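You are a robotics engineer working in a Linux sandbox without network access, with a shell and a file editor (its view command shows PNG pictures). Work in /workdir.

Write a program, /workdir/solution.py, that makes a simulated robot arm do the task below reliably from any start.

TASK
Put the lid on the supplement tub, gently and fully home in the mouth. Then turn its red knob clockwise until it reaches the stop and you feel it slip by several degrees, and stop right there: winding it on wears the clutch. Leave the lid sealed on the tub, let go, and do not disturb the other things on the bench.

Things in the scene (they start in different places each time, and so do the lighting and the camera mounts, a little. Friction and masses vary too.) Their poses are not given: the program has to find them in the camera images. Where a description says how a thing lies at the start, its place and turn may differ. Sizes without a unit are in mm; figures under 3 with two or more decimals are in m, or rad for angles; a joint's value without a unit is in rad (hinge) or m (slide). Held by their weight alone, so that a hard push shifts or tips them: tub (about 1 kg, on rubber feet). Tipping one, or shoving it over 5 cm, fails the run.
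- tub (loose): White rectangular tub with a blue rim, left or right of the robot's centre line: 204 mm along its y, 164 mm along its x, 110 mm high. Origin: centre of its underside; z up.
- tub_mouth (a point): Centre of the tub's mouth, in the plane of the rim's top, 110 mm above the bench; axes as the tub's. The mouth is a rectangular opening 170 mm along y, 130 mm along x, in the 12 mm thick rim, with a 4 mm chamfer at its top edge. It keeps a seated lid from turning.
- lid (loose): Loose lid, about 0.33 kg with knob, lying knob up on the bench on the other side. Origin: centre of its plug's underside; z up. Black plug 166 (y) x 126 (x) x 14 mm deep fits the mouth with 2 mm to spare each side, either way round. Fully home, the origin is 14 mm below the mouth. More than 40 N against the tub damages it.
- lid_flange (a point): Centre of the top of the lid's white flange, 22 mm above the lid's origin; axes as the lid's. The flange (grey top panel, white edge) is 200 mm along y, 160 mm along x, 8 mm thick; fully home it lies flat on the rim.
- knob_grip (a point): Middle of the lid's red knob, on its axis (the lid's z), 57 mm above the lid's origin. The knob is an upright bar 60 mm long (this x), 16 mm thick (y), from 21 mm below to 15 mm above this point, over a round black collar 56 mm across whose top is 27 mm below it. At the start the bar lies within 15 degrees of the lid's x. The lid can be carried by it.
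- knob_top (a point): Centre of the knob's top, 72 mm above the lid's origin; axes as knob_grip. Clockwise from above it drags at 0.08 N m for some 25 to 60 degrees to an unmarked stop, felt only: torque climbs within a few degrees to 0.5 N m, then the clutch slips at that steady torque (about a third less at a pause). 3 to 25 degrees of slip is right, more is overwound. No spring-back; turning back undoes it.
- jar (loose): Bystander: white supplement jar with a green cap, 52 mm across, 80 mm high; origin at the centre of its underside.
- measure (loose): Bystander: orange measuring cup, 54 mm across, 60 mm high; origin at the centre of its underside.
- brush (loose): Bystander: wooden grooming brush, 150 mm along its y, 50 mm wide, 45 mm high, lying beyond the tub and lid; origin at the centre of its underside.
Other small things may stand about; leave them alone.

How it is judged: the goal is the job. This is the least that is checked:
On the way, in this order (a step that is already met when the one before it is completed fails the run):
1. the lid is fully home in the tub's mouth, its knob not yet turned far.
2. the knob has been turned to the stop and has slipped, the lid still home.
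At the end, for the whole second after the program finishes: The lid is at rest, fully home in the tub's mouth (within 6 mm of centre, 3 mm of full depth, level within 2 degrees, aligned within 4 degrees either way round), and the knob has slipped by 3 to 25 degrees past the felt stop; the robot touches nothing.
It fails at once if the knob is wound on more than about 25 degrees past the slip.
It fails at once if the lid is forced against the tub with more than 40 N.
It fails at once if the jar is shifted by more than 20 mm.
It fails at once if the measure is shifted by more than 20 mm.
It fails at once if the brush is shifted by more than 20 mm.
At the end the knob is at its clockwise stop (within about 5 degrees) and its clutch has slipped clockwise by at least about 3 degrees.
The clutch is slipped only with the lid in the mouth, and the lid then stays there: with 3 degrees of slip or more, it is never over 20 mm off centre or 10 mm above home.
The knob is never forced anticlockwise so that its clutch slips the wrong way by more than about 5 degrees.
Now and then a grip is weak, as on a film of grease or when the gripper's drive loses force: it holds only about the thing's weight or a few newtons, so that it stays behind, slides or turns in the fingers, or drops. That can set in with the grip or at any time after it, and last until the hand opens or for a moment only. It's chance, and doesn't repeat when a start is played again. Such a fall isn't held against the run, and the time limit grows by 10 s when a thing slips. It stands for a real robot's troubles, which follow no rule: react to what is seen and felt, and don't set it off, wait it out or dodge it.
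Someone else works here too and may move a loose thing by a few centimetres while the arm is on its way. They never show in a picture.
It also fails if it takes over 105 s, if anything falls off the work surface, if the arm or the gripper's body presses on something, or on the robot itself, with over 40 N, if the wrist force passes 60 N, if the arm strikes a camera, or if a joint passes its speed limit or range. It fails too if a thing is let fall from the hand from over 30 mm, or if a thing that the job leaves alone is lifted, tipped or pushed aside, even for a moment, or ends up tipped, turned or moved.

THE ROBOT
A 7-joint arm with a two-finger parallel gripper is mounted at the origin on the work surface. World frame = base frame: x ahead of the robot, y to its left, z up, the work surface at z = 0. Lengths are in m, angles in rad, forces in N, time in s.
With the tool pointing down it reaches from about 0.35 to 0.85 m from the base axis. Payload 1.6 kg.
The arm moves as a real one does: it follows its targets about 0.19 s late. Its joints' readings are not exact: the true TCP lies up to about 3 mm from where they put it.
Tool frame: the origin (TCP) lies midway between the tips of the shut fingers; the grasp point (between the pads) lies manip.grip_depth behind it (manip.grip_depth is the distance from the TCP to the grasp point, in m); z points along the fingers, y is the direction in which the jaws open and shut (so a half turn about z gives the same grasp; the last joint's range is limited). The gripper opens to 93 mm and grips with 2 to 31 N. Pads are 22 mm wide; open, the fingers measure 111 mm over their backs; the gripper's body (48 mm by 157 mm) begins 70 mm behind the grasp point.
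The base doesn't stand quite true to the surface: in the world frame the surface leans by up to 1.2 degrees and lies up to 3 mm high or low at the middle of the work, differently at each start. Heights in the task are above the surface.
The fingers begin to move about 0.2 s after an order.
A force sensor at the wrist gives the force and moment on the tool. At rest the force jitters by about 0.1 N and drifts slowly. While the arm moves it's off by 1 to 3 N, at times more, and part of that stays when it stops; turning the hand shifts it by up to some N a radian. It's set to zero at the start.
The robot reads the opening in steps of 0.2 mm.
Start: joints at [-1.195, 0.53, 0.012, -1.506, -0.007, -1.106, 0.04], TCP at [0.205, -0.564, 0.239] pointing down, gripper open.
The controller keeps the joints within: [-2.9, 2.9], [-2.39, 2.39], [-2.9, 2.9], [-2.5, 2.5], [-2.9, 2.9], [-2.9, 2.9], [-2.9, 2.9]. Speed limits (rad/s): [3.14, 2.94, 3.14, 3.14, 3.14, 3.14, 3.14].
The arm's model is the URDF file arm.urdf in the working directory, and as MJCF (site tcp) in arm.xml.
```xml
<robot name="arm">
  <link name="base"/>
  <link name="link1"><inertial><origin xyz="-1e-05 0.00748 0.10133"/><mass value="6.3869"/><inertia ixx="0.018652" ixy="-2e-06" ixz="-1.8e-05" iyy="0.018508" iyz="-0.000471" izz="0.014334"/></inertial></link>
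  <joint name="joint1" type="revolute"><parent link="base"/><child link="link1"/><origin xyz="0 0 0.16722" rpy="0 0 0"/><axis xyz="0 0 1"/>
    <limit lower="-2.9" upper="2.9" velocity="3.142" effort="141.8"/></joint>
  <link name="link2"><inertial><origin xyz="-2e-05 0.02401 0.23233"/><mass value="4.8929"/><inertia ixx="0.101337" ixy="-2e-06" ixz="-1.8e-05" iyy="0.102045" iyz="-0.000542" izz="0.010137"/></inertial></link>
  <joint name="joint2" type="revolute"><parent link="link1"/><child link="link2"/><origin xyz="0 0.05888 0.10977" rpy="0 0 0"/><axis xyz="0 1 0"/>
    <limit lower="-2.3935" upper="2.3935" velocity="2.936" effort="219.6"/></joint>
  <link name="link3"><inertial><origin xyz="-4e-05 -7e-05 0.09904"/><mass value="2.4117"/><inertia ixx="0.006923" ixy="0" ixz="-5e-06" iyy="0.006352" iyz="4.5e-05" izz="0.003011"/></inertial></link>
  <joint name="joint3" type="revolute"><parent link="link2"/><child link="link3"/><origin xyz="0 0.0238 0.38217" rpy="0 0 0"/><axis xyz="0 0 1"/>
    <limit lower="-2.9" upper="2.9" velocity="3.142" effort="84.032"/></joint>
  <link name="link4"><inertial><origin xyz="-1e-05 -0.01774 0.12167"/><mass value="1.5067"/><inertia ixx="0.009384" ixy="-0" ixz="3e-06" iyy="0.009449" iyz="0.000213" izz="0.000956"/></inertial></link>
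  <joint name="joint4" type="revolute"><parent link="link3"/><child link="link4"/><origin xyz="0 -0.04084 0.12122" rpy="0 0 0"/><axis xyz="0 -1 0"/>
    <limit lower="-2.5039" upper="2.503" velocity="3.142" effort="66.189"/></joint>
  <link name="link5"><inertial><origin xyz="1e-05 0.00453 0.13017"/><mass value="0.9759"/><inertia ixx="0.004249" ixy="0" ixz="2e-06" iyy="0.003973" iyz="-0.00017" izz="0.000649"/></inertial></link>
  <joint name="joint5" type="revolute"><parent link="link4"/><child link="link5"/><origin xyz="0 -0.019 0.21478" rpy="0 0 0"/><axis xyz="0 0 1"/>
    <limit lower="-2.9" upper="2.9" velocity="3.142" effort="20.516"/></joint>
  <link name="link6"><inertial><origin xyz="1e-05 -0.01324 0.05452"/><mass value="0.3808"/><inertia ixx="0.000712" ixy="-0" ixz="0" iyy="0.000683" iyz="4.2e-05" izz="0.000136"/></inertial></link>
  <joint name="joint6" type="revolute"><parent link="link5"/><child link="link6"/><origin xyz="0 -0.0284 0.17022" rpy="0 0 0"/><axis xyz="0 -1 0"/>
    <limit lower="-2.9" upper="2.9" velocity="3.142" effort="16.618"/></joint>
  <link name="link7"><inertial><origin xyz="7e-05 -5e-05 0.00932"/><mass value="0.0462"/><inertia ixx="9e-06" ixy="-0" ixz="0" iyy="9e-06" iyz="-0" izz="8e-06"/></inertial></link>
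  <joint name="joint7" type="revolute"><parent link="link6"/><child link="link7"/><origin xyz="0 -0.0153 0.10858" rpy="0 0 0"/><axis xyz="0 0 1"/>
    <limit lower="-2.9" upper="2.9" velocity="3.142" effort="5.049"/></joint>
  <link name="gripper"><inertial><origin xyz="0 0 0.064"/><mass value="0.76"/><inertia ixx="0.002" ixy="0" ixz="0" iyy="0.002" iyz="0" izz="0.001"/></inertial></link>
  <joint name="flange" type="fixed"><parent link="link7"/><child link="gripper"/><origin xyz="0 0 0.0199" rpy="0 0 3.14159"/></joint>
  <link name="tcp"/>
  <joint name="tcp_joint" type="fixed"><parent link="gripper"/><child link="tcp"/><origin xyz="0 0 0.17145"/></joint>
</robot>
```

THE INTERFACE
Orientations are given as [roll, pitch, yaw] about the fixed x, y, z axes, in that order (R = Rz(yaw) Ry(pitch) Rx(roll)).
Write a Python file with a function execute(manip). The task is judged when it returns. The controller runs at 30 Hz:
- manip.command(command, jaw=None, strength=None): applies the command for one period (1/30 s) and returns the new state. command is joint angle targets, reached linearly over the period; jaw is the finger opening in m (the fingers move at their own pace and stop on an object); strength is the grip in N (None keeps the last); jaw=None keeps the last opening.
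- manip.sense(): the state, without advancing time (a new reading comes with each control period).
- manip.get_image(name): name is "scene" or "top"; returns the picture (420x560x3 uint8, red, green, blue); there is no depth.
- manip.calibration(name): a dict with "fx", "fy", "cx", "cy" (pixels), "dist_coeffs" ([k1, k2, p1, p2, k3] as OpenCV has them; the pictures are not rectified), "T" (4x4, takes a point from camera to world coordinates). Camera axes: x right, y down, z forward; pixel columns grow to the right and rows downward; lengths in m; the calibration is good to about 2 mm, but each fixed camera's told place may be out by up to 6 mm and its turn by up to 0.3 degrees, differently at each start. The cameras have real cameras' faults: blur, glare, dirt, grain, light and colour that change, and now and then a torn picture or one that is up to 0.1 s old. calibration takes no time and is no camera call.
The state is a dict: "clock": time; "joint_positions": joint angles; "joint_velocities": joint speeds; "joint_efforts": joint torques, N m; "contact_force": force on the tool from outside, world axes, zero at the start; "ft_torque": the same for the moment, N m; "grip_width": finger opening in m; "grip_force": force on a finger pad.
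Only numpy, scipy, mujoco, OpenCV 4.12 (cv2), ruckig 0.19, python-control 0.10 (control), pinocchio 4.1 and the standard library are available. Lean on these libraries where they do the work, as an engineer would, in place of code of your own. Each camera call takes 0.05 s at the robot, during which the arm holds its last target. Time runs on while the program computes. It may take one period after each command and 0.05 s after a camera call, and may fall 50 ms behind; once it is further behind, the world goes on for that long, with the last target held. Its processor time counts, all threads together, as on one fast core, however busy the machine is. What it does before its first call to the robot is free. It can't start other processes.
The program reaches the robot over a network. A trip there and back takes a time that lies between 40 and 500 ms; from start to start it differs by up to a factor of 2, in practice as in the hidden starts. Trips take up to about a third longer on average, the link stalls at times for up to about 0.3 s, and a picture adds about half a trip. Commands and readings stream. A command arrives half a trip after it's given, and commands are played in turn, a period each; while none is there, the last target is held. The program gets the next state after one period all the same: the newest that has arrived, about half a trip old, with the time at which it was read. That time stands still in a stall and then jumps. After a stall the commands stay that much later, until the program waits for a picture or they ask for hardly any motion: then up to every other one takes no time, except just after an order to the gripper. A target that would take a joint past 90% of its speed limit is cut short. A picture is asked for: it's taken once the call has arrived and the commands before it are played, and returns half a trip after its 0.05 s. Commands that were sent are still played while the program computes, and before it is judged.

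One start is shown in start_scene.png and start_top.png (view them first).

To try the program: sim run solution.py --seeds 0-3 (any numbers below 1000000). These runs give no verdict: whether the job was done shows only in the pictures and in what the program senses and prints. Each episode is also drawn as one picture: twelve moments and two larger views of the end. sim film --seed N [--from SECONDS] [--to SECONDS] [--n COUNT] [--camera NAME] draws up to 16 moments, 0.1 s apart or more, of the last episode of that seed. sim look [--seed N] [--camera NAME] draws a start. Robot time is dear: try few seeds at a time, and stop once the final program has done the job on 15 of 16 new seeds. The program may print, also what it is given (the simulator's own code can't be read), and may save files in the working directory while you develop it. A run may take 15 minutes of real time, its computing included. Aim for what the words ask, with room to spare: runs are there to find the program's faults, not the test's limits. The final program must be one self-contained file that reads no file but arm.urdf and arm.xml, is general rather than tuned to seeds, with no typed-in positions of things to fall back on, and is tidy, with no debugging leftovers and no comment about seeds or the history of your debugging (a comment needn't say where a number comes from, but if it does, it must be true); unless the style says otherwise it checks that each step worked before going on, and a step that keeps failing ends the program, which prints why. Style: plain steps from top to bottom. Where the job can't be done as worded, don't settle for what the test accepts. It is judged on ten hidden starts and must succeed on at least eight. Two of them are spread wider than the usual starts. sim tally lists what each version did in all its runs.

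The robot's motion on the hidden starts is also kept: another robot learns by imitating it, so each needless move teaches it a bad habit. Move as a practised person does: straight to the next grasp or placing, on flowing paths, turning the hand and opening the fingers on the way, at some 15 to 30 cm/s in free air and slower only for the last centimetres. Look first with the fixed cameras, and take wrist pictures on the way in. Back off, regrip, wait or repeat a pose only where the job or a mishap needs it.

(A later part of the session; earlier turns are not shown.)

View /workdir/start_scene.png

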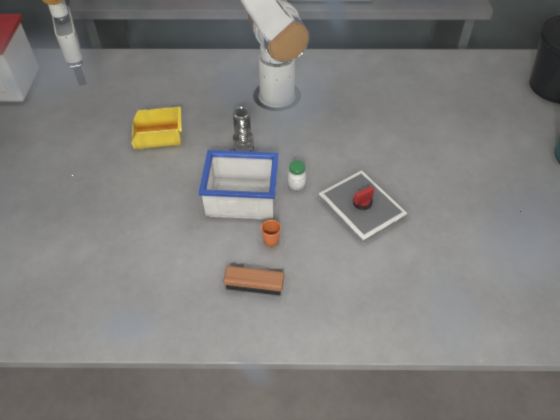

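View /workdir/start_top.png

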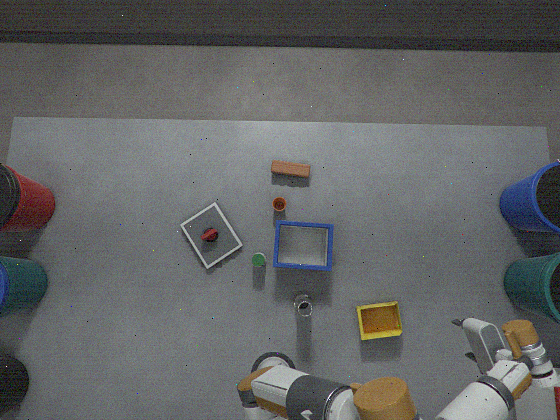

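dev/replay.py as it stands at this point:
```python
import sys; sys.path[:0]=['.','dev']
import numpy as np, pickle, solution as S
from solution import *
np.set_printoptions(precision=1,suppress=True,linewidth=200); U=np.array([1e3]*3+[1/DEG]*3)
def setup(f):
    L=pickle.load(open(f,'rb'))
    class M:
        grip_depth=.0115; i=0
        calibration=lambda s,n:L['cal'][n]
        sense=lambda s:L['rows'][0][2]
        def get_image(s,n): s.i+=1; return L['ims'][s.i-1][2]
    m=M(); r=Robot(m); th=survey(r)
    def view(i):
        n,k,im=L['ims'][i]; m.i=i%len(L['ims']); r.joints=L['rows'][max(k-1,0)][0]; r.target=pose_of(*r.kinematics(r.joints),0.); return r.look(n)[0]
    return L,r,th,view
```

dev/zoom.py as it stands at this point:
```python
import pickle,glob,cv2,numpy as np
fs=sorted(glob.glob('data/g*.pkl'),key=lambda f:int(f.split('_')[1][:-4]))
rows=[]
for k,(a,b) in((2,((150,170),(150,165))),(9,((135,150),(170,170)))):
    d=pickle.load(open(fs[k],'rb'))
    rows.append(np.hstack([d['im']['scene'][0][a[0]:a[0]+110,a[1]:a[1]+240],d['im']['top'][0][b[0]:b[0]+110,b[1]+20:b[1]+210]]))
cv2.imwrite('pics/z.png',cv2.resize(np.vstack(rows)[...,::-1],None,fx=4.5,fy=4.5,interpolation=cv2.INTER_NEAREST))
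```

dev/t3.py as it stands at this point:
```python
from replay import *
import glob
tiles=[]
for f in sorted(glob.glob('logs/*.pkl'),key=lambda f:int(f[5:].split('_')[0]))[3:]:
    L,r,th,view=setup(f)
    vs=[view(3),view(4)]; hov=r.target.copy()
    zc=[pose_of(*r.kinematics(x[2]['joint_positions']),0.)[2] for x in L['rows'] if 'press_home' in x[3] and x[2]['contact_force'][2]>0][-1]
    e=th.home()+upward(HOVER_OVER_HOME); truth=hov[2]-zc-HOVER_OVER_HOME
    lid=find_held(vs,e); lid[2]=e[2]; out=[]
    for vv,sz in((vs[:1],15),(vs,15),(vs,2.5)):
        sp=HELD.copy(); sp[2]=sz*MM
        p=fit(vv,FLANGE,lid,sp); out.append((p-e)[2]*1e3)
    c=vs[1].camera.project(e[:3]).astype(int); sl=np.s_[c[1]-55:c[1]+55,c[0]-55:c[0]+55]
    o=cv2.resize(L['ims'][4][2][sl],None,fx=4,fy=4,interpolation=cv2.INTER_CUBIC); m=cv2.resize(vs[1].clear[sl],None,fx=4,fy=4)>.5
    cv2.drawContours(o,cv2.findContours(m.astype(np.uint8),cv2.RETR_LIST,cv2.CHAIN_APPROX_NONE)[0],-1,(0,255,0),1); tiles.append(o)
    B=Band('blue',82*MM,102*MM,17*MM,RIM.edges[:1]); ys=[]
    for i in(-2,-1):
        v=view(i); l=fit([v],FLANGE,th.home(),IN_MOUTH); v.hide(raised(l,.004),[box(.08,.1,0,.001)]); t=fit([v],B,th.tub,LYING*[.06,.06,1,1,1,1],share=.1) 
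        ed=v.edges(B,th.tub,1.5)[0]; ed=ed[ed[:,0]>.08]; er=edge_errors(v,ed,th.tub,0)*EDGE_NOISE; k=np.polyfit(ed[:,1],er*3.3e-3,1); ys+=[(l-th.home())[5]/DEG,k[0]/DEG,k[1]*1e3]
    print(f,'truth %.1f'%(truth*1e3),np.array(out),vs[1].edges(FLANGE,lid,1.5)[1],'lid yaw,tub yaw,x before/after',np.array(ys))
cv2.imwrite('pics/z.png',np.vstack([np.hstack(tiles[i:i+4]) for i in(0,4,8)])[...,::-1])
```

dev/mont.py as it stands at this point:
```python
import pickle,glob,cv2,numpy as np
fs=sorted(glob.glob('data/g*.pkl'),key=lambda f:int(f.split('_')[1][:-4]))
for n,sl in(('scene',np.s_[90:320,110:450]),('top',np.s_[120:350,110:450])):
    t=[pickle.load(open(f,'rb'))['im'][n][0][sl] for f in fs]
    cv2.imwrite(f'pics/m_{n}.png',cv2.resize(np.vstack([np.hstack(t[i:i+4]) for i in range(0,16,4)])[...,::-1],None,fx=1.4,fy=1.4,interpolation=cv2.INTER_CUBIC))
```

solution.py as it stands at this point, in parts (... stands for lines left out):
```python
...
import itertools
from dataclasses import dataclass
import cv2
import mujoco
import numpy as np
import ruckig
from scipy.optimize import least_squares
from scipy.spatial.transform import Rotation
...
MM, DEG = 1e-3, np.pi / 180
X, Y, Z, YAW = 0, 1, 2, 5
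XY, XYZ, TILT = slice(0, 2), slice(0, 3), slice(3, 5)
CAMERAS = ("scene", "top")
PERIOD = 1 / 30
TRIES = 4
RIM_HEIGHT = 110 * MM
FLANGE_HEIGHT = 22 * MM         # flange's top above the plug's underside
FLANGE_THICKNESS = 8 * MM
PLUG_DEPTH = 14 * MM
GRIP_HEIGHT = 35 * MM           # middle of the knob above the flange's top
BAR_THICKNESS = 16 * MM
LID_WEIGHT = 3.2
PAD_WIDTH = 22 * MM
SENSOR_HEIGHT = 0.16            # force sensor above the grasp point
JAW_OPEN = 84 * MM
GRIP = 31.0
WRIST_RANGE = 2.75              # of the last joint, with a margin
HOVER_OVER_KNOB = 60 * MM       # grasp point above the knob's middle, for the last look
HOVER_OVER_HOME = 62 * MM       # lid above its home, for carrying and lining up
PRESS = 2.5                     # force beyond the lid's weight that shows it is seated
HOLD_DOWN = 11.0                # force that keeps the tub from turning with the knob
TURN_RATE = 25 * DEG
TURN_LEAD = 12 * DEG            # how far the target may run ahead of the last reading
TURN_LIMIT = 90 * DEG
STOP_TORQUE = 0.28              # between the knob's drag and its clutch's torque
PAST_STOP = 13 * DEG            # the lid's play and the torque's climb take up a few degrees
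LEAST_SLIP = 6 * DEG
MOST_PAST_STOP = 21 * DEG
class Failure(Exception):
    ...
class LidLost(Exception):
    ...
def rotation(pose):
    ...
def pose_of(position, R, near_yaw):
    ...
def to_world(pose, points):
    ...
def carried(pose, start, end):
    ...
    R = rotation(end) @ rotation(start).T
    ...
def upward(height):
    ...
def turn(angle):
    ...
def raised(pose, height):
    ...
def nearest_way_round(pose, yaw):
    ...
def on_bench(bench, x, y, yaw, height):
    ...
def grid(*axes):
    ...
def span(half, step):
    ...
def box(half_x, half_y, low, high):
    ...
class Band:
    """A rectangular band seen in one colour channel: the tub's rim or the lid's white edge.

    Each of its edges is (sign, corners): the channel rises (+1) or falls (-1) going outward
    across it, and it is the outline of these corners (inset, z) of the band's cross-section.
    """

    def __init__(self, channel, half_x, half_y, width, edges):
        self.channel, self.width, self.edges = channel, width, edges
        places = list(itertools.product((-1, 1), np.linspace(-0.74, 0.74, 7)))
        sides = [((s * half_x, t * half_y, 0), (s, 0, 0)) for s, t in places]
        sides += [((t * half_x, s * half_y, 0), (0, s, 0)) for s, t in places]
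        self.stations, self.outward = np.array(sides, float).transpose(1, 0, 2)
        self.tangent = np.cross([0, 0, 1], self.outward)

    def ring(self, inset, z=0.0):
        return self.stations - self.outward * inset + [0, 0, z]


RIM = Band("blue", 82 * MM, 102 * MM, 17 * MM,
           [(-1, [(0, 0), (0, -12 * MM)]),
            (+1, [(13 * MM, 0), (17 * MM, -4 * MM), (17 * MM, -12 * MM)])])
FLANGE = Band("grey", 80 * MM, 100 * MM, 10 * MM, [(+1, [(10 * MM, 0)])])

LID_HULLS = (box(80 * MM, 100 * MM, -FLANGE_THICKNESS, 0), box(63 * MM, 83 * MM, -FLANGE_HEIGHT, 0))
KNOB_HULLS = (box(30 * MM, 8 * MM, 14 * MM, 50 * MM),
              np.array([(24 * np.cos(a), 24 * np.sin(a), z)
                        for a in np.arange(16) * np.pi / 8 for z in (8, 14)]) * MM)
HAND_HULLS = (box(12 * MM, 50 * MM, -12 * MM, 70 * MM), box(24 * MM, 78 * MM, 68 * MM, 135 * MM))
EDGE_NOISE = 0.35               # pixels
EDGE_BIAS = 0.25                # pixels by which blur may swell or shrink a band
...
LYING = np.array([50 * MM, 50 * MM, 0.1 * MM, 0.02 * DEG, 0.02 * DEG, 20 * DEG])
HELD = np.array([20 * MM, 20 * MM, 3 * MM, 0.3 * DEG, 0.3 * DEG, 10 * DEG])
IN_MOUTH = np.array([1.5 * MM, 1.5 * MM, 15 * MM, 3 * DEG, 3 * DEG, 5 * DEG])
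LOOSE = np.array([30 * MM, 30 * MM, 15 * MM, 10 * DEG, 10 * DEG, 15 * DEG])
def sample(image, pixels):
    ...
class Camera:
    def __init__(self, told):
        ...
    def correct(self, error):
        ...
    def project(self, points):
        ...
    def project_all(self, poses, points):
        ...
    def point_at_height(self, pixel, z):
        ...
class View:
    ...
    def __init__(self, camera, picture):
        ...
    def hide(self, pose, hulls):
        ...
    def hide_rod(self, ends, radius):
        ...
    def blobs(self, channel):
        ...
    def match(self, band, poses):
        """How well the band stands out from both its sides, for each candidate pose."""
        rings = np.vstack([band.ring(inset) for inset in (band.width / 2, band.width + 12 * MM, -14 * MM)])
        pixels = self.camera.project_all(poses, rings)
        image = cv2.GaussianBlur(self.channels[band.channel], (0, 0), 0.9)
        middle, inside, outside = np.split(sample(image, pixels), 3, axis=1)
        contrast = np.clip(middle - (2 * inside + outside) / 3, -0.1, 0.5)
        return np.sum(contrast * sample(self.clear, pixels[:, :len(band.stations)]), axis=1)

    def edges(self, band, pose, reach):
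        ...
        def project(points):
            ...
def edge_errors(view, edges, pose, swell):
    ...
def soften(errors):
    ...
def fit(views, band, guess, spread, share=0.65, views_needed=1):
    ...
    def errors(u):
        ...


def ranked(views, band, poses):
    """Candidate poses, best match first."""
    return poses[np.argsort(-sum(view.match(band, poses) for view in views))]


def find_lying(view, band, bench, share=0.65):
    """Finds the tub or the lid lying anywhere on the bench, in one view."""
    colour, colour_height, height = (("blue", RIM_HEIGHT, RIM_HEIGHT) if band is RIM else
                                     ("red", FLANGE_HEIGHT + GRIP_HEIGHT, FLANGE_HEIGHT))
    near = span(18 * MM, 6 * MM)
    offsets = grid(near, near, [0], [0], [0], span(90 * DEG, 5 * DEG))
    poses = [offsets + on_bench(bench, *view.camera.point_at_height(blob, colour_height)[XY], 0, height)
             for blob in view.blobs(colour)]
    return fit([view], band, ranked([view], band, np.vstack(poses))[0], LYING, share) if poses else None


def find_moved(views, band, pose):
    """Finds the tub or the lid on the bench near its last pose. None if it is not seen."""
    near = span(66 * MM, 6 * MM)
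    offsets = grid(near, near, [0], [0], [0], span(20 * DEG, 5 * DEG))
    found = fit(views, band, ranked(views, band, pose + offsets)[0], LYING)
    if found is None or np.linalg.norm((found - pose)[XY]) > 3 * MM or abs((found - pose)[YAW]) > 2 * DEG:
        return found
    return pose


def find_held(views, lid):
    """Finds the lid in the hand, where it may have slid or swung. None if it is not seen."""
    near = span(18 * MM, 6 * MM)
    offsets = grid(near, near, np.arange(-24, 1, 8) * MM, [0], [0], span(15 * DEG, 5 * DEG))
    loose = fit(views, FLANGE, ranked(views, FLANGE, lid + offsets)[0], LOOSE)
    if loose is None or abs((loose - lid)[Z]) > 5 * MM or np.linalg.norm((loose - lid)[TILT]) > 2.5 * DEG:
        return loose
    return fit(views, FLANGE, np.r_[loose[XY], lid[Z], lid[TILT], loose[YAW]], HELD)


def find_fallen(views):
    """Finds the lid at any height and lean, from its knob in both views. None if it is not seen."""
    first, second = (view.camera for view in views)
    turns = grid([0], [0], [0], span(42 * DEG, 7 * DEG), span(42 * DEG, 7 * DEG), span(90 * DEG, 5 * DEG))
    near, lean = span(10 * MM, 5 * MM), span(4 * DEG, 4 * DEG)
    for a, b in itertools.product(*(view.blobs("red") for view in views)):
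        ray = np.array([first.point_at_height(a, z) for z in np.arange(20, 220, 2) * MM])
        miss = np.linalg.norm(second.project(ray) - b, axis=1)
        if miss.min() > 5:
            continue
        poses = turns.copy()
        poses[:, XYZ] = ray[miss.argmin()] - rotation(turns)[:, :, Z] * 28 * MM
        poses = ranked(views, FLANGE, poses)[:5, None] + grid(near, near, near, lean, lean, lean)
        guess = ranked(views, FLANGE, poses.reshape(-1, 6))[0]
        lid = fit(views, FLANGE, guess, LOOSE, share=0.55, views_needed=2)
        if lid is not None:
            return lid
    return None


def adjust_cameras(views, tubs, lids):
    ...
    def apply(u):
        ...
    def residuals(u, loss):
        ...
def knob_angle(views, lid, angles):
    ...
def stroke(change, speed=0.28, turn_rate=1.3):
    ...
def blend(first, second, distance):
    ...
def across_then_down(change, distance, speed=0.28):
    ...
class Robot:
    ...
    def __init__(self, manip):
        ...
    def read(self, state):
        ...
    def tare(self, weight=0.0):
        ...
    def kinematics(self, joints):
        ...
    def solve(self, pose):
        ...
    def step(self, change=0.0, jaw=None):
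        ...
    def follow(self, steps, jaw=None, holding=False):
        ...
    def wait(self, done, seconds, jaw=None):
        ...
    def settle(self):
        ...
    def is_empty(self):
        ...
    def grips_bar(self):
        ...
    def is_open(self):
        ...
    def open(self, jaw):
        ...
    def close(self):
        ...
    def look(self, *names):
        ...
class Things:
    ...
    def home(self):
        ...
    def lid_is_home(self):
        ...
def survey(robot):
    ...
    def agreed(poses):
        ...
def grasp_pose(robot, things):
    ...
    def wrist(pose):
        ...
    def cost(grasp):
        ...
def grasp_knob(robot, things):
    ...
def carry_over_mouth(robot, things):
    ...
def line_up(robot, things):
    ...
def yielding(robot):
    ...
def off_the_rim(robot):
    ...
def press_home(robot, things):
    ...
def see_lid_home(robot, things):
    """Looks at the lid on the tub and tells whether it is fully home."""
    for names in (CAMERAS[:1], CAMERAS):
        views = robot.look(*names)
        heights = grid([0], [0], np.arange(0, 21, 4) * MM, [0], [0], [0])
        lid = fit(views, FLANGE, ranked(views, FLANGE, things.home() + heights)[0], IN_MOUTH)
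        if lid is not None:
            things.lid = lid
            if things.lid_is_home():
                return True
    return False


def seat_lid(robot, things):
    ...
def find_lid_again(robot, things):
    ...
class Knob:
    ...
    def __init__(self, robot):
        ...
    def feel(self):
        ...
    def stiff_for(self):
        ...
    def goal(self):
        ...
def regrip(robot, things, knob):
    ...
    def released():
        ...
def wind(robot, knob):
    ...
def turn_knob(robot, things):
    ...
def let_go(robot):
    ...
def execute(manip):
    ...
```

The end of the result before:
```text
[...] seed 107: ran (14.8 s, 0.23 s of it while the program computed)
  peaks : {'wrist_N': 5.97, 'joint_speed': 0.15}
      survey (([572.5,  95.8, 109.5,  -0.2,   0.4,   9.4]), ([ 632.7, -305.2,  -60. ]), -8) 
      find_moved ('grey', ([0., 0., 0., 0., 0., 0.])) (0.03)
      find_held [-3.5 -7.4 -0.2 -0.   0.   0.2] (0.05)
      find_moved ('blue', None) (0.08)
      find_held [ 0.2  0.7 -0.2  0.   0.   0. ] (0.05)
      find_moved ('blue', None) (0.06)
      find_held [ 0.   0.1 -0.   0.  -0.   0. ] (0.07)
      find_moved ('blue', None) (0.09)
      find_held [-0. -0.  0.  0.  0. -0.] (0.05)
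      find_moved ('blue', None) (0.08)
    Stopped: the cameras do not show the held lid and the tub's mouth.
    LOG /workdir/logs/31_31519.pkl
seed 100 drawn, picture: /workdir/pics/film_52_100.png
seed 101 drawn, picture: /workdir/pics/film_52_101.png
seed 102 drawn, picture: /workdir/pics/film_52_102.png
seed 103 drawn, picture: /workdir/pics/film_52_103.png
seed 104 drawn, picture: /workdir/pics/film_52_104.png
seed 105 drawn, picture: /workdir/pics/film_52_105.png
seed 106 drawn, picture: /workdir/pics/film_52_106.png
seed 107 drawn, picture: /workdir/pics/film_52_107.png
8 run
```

```bash
cd /workdir; cat > dev/t4.py <<'E'
from replay import *
L,r,th,view=setup('logs/31_31519.pkl')
v0=view(0); vs=[view(3),view(4)]; lid=find_held(vs,th.home()+upward(HOVER_OVER_HOME))
for v in vs: v.hide(lid,LID_HULLS)
near = span(66 * MM, 6 * MM); offsets = grid(near, near, [0], [0], [0], span(20 * DEG, 5 * DEG))
print(((ranked(vs,RIM,th.tub+offsets)[:4])-th.tub)*U)
row=[]
for v,i in((v0,0),(vs[0],3),(vs[1],4)):
    e,n=v.edges(RIM,th.tub,1.5); er=edge_errors(v,e,th.tub,0); print(n,len(e),er)
    c=v.camera.project(th.tub[:3]).astype(int); sl=np.s_[c[1]-60:c[1]+50,c[0]-55:c[0]+55]
    o=cv2.resize(L['ims'][i][2][sl],None,fx=5,fy=5,interpolation=cv2.INTER_CUBIC); m=cv2.resize(v.clear[sl],None,fx=5,fy=5)>.5
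    cv2.drawContours(o,cv2.findContours(m.astype(np.uint8),cv2.RETR_LIST,cv2.CHAIN_APPROX_NONE)[0],-1,(0,255,0),1)
    for p,x in zip(e[:,3:5],er): cv2.circle(o,tuple(((p-c+[55.5,60.5])*5).astype(int).tolist()),2,(255,255,0) if abs(x)<2 else(255,0,0),-1)
    b=cv2.resize(np.clip(v.channels['blue'][sl]*200+60,0,255).astype(np.uint8),None,fx=5,fy=5)
    row.append(np.vstack([o,np.dstack([b]*3)]))
cv2.imwrite('pics/z.png',np.hstack(row)[...,::-1])
E
python dev/t4.py
```

View /workdir/pics/z.png

```text
[[12.  0.  0.  0.  0.  0.]
 [ 6.  6.  0.  0.  0. -5.]
 [ 6.  0.  0.  0.  0.  0.]
 [12. -6.  0.  0.  0.  5.]]
56 55 [ 1.   0.7  0.2 -0.3 -0.7 -0.9 -1.   0.3  0.2  0.1  0.  -0.1 -0.4 -0.2  1.1  1.1  0.2  0.6  0.5  0.5  0.8 -0.5 -0.5 -0.4 -0.5 -0.4 -0.4 -0.5 -0.6 -0.8 -0.9 -1.1 -0.8 -0.7 -0.3  0.4 -0.1 -0.6 -1.
 -0.9 -1.  -1.7  1.   0.8  0.6  0.6  0.9  0.9  0.3 -0.2 -0.6 -0.9 -1.4 -1.5 -2.2]
22 22 [ 0.   0.1 -0.1 -0.  -0.2 -0.3 -0.3 -0.6 -0.2 -1.2 -0.9  1.   0.3 -0.7 -1.5 -1.3 -0.9 -2.2  0.   0.7 -3.  -3. ]
0 0 []
```

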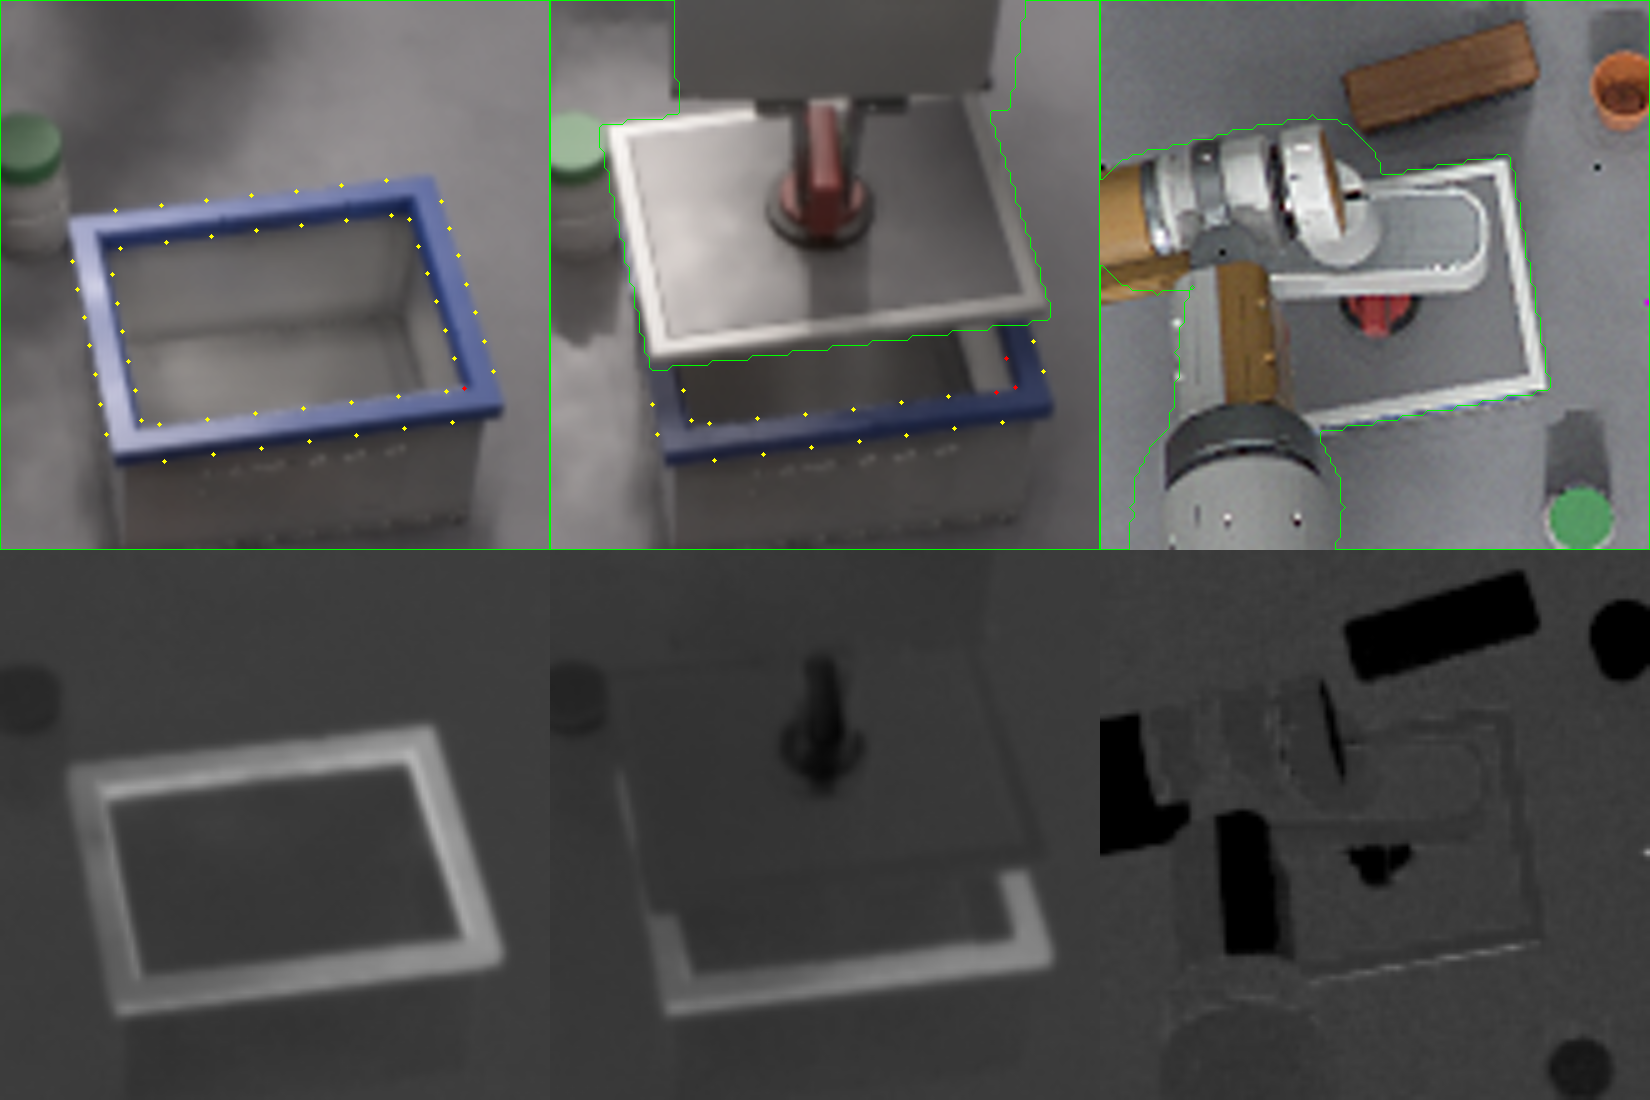

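```bash
cd /workdir; python - <<'E'
s=open('/workdir/solution.py').read()
def rep(a,b):
    global s
    assert s.count(a)==1,a
    s=s.replace(a,b)
rep('''    def __init__(self, channel, half_x, half_y, width, edges):
        self.channel, self.width, self.edges = channel, width, edges
''','''    def __init__(self, channel, half_x, half_y, width, depth, edges):
        self.channel, self.width, self.depth, self.edges = channel, width, depth, edges
''')
rep('17 * MM,\n           [(-1','17 * MM, 12 * MM,\n           [(-1')
rep('10 * MM, [(+1','10 * MM, 0, [(+1')
rep('''        rings = np.vstack([band.ring(inset) for inset in (band.width / 2, band.width + 12 * MM, -14 * MM)])
''','''        insets = (band.width / 2, band.width + 12 * MM, -14 * MM)
        rings = np.vstack([band.ring(inset, -band.depth / 2) for inset in insets])
''')
rep('''def find_lying(''','''def search(views, band, poses, spread, **demands):
    """Fits from the best-matching candidates in turn, until a fit is borne out."""
    fits = (fit(views, band, guess, spread, **demands) for guess in ranked(views, band, poses)[:5])
    return next((pose for pose in fits if pose is not None), None)


def find_lying(''')
rep("fit([view], band, ranked([view], band, np.vstack(poses))[0], LYING, share) if","search([view], band, np.vstack(poses), LYING, share=share) if")
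rep("    found = fit(views, band, ranked(views, band, pose + offsets)[0], LYING)\n",
"    found = search(views, band, pose + offsets, LYING)\n    if found is None:\n        found = fit(views, band, pose, LYING, share=0.8)\n")
rep("fit(views, FLANGE, ranked(views, FLANGE, lid + offsets)[0], LOOSE)","search(views, FLANGE, lid + offsets, LOOSE)")
rep('''        guess = ranked(views, FLANGE, poses.reshape(-1, 6))[0]
        lid = fit(views, FLANGE, guess, LOOSE, share=0.55, views_needed=2)
''','''        lid = search(views, FLANGE, poses.reshape(-1, 6), LOOSE, share=0.55, views_needed=2)
''')
rep("fit(views, FLANGE, ranked(views, FLANGE, things.home() + heights)[0], IN_MOUTH)","search(views, FLANGE, things.home() + heights, IN_MOUTH)")
open('/workdir/solution.py','w').write(s)
E
cat > dev/t5.py <<'E'
from replay import *
import glob
rng=np.random.default_rng(0)
def e(p,q): return np.nan if p is None else np.linalg.norm((p-q)[:3])*1e3
for f in sorted(glob.glob('logs/*.pkl'),key=lambda f:int(f[5:].split('_')[0]))[3:]:
    L,r,th,view=setup(f)
    if int(f[5:].split('_')[0]) in range(15,27): continue
    v=[view(2)]; l0=find_moved(v,FLANGE,th.lid)
    off=lambda a,y:np.r_[rng.uniform(-a,a,2),0,0,0,rng.uniform(-y,y)]
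    a=[e(find_moved(v,FLANGE,l0+off(.035,.2)),l0) for _ in range(6)]
    vs=[view(3),view(4)]; g=th.home()+upward(HOVER_OVER_HOME); lid=find_held(vs,g)
    b=[e(find_held(vs,lid+off(.012,.15)+np.r_[0,0,rng.uniform(6,22)*MM,0,rng.uniform(-.1,.1),0]),lid) for _ in range(6)]
    b1=e(find_held(vs[:1],g),lid)
    for w in vs: w.hide(lid,LID_HULLS)
    c=[e(find_moved(vs,RIM,th.tub+off(.04,.2)),th.tub) for _ in range(10)]
    print(f,'lid %.1f held %.1f (scene only %.1f) tub %.1f'%(np.max(a),np.max(b),b1,np.max(c)),'unmoved',e(find_moved(vs,RIM,th.tub),th.tub))
E
cat > dev/t6.py <<'E'
from replay import *
import glob
rng=np.random.default_rng(0)
def glare(im): 
    return np.clip(im*.45+135+rng.normal(0,3,im.shape),0,255).astype(np.uint8)
def dark(im): return np.clip(im*[.3,.33,.4]+rng.normal(0,4,im.shape),0,255).astype(np.uint8)
def blur(im): return cv2.GaussianBlur(im,(0,0),1.2)
def tear(im):
    im=im.copy(); k=rng.integers(190,240); im[k:]=np.roll(im[k:],6,1); return im
for f in sorted(glob.glob('data/g*.pkl')):
    d=pickle.load(open(f,'rb')); out=[]
    for fn in(lambda x:x,glare,dark,blur,tear):
        class R:
            n=0; cams={n:Camera(d['cal'][n]) for n in CAMERAS}
            def look(s,*names): s.n+=1; return [View(s.cams[n],(fn if fn is not tear or s.n==1 else np.asarray)(d['im'][n][s.n%2])) for n in names]
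        r=R()
        try: t=survey(r)
        except Failure: out.append('FAIL'); continue
        if not out: t0=t
        out.append('%d %.1f %.1f %2.0f'%(r.n,np.linalg.norm((t.tub-t0.tub)[:3])*1e3,np.linalg.norm((t.lid-t0.lid)[:3])*1e3,abs(t.knob-t0.knob)/DEG))
    print(' | '.join(out[1:]))
E
export OMP_NUM_THREADS=1; python dev/t5.py > /tmp/a & python dev/t6.py; wait; cat /tmp/a
```

```text
1 0.2 0.4  0 | 1 0.3 0.3  0 | 1 1.0 1.6  2 | 2 0.0 0.0  0
1 0.5 0.5  0 | 1 0.9 0.5  2 | 1 0.7 1.5  4 | 1 11.9 12.5  2
1 0.7 0.7  0 | 1 1.2 1.3  0 | 1 0.5 1.1  4 | 1 3.3 1.5  4
1 0.2 0.1  2 | 1 0.2 0.1  2 | 1 0.5 0.6  0 | 1 12.5 12.7  0
1 0.3 0.1  0 | 1 0.4 0.3  0 | 1 0.7 1.3  0 | 1 12.8 6.5  0
1 0.2 0.2  0 | 1 0.2 0.3  2 | 1 0.4 0.3  0 | 2 0.1 0.0  2
1 0.1 0.1  0 | 1 0.3 0.4  0 | 1 0.4 0.5  0 | 1 0.5 1.0  0
2 3.5 0.3  0 | 1 0.3 0.6  2 | 1 0.4 0.4  0 | 1 2.6 15.5  2
1 0.5 0.4  2 | 1 0.2 0.3  0 | 1 0.4 0.4  0 | 2 0.1 0.0  0
1 0.3 0.1  0 | 1 0.2 0.1  0 | 1 0.4 1.0  2 | 2 0.0 0.0  0
1 0.3 0.2  2 | 1 0.3 0.2  0 | 1 0.5 1.4  2 | 2 0.0 0.0  0
1 0.4 0.2  0 | 1 0.5 0.3  2 | 1 0.8 0.9  0 | 1 11.8 5.1  0
2 1.7 1.6  0 | 1 0.4 0.3  0 | 1 0.5 1.1  0 | 1 11.5 4.5  4
1 0.2 0.2  0 | 1 0.3 0.3  2 | 1 0.5 1.0  0 | 2 0.0 0.0  2
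1 0.3 0.2  2 | 1 0.2 0.1  2 | 1 0.6 1.1  2 | 1 11.5 12.4  2
1 0.2 0.1  2 | 1 0.3 0.2  0 | 1 0.8 1.2  0 | 1 12.9 6.2 14
logs/3_7376.pkl lid 0.1 held 0.2 (scene only 0.8) tub 1.5 unmoved 0.0
logs/4_7370.pkl lid 0.2 held 0.5 (scene only 0.9) tub 0.7 unmoved 0.0
logs/5_7373.pkl lid 0.0 held 1.5 (scene only 10.2) tub 0.2 unmoved 0.0
logs/6_7374.pkl lid 0.0 held 0.3 (scene only 8.4) tub 0.8 unmoved 0.0
logs/7_10731.pkl lid 0.2 held 0.2 (scene only 0.9) tub 1.3 unmoved 0.0
logs/8_10734.pkl lid 0.1 held 1.9 (scene only 0.5) tub 1.3 unmoved 0.0
logs/9_10735.pkl lid 0.2 held 0.3 (scene only 0.1) tub 1.4 unmoved 0.0
logs/10_10729.pkl lid 0.0 held 2.0 (scene only 8.3) tub 0.8 unmoved 0.0
logs/11_11818.pkl lid 0.0 held 0.2 (scene only 9.0) tub 0.5 unmoved 0.0
logs/12_11877.pkl lid 0.2 held 1.5 (scene only 0.8) tub 1.1 unmoved 0.0
logs/13_11874.pkl lid 0.0 held 2.3 (scene only 7.0) tub 0.7 unmoved 0.0
logs/14_11815.pkl lid 0.2 held 0.6 (scene only 2.8) tub 0.4 unmoved 0.0
logs/27_29834.pkl lid 0.1 held 0.4 (scene only 7.2) tub 1.1 unmoved 0.0
logs/28_29838.pkl lid 0.0 held 0.3 (scene only 13.0) tub 0.6 unmoved 0.0
logs/29_29839.pkl lid 0.0 held 0.1 (scene only 7.2) tub 0.2 unmoved 0.0
logs/30_29837.pkl lid 0.4 held 0.8 (scene only 5.9) tub 0.4 unmoved 0.0
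logs/31_31519.pkl lid 0.1 held 0.1 (scene only 0.3) tub 0.8 unmoved 0.0
logs/32_31206.pkl lid 0.1 held 1.0 (scene only 10.0) tub 1.1 unmoved 0.0
logs/33_31209.pkl lid 0.0 held 1.2 (scene only 3.2) tub 0.3 unmoved 0.0
logs/34_31345.pkl lid 0.2 held 0.3 (scene only 0.7) tub 0.4 unmoved 0.0
```

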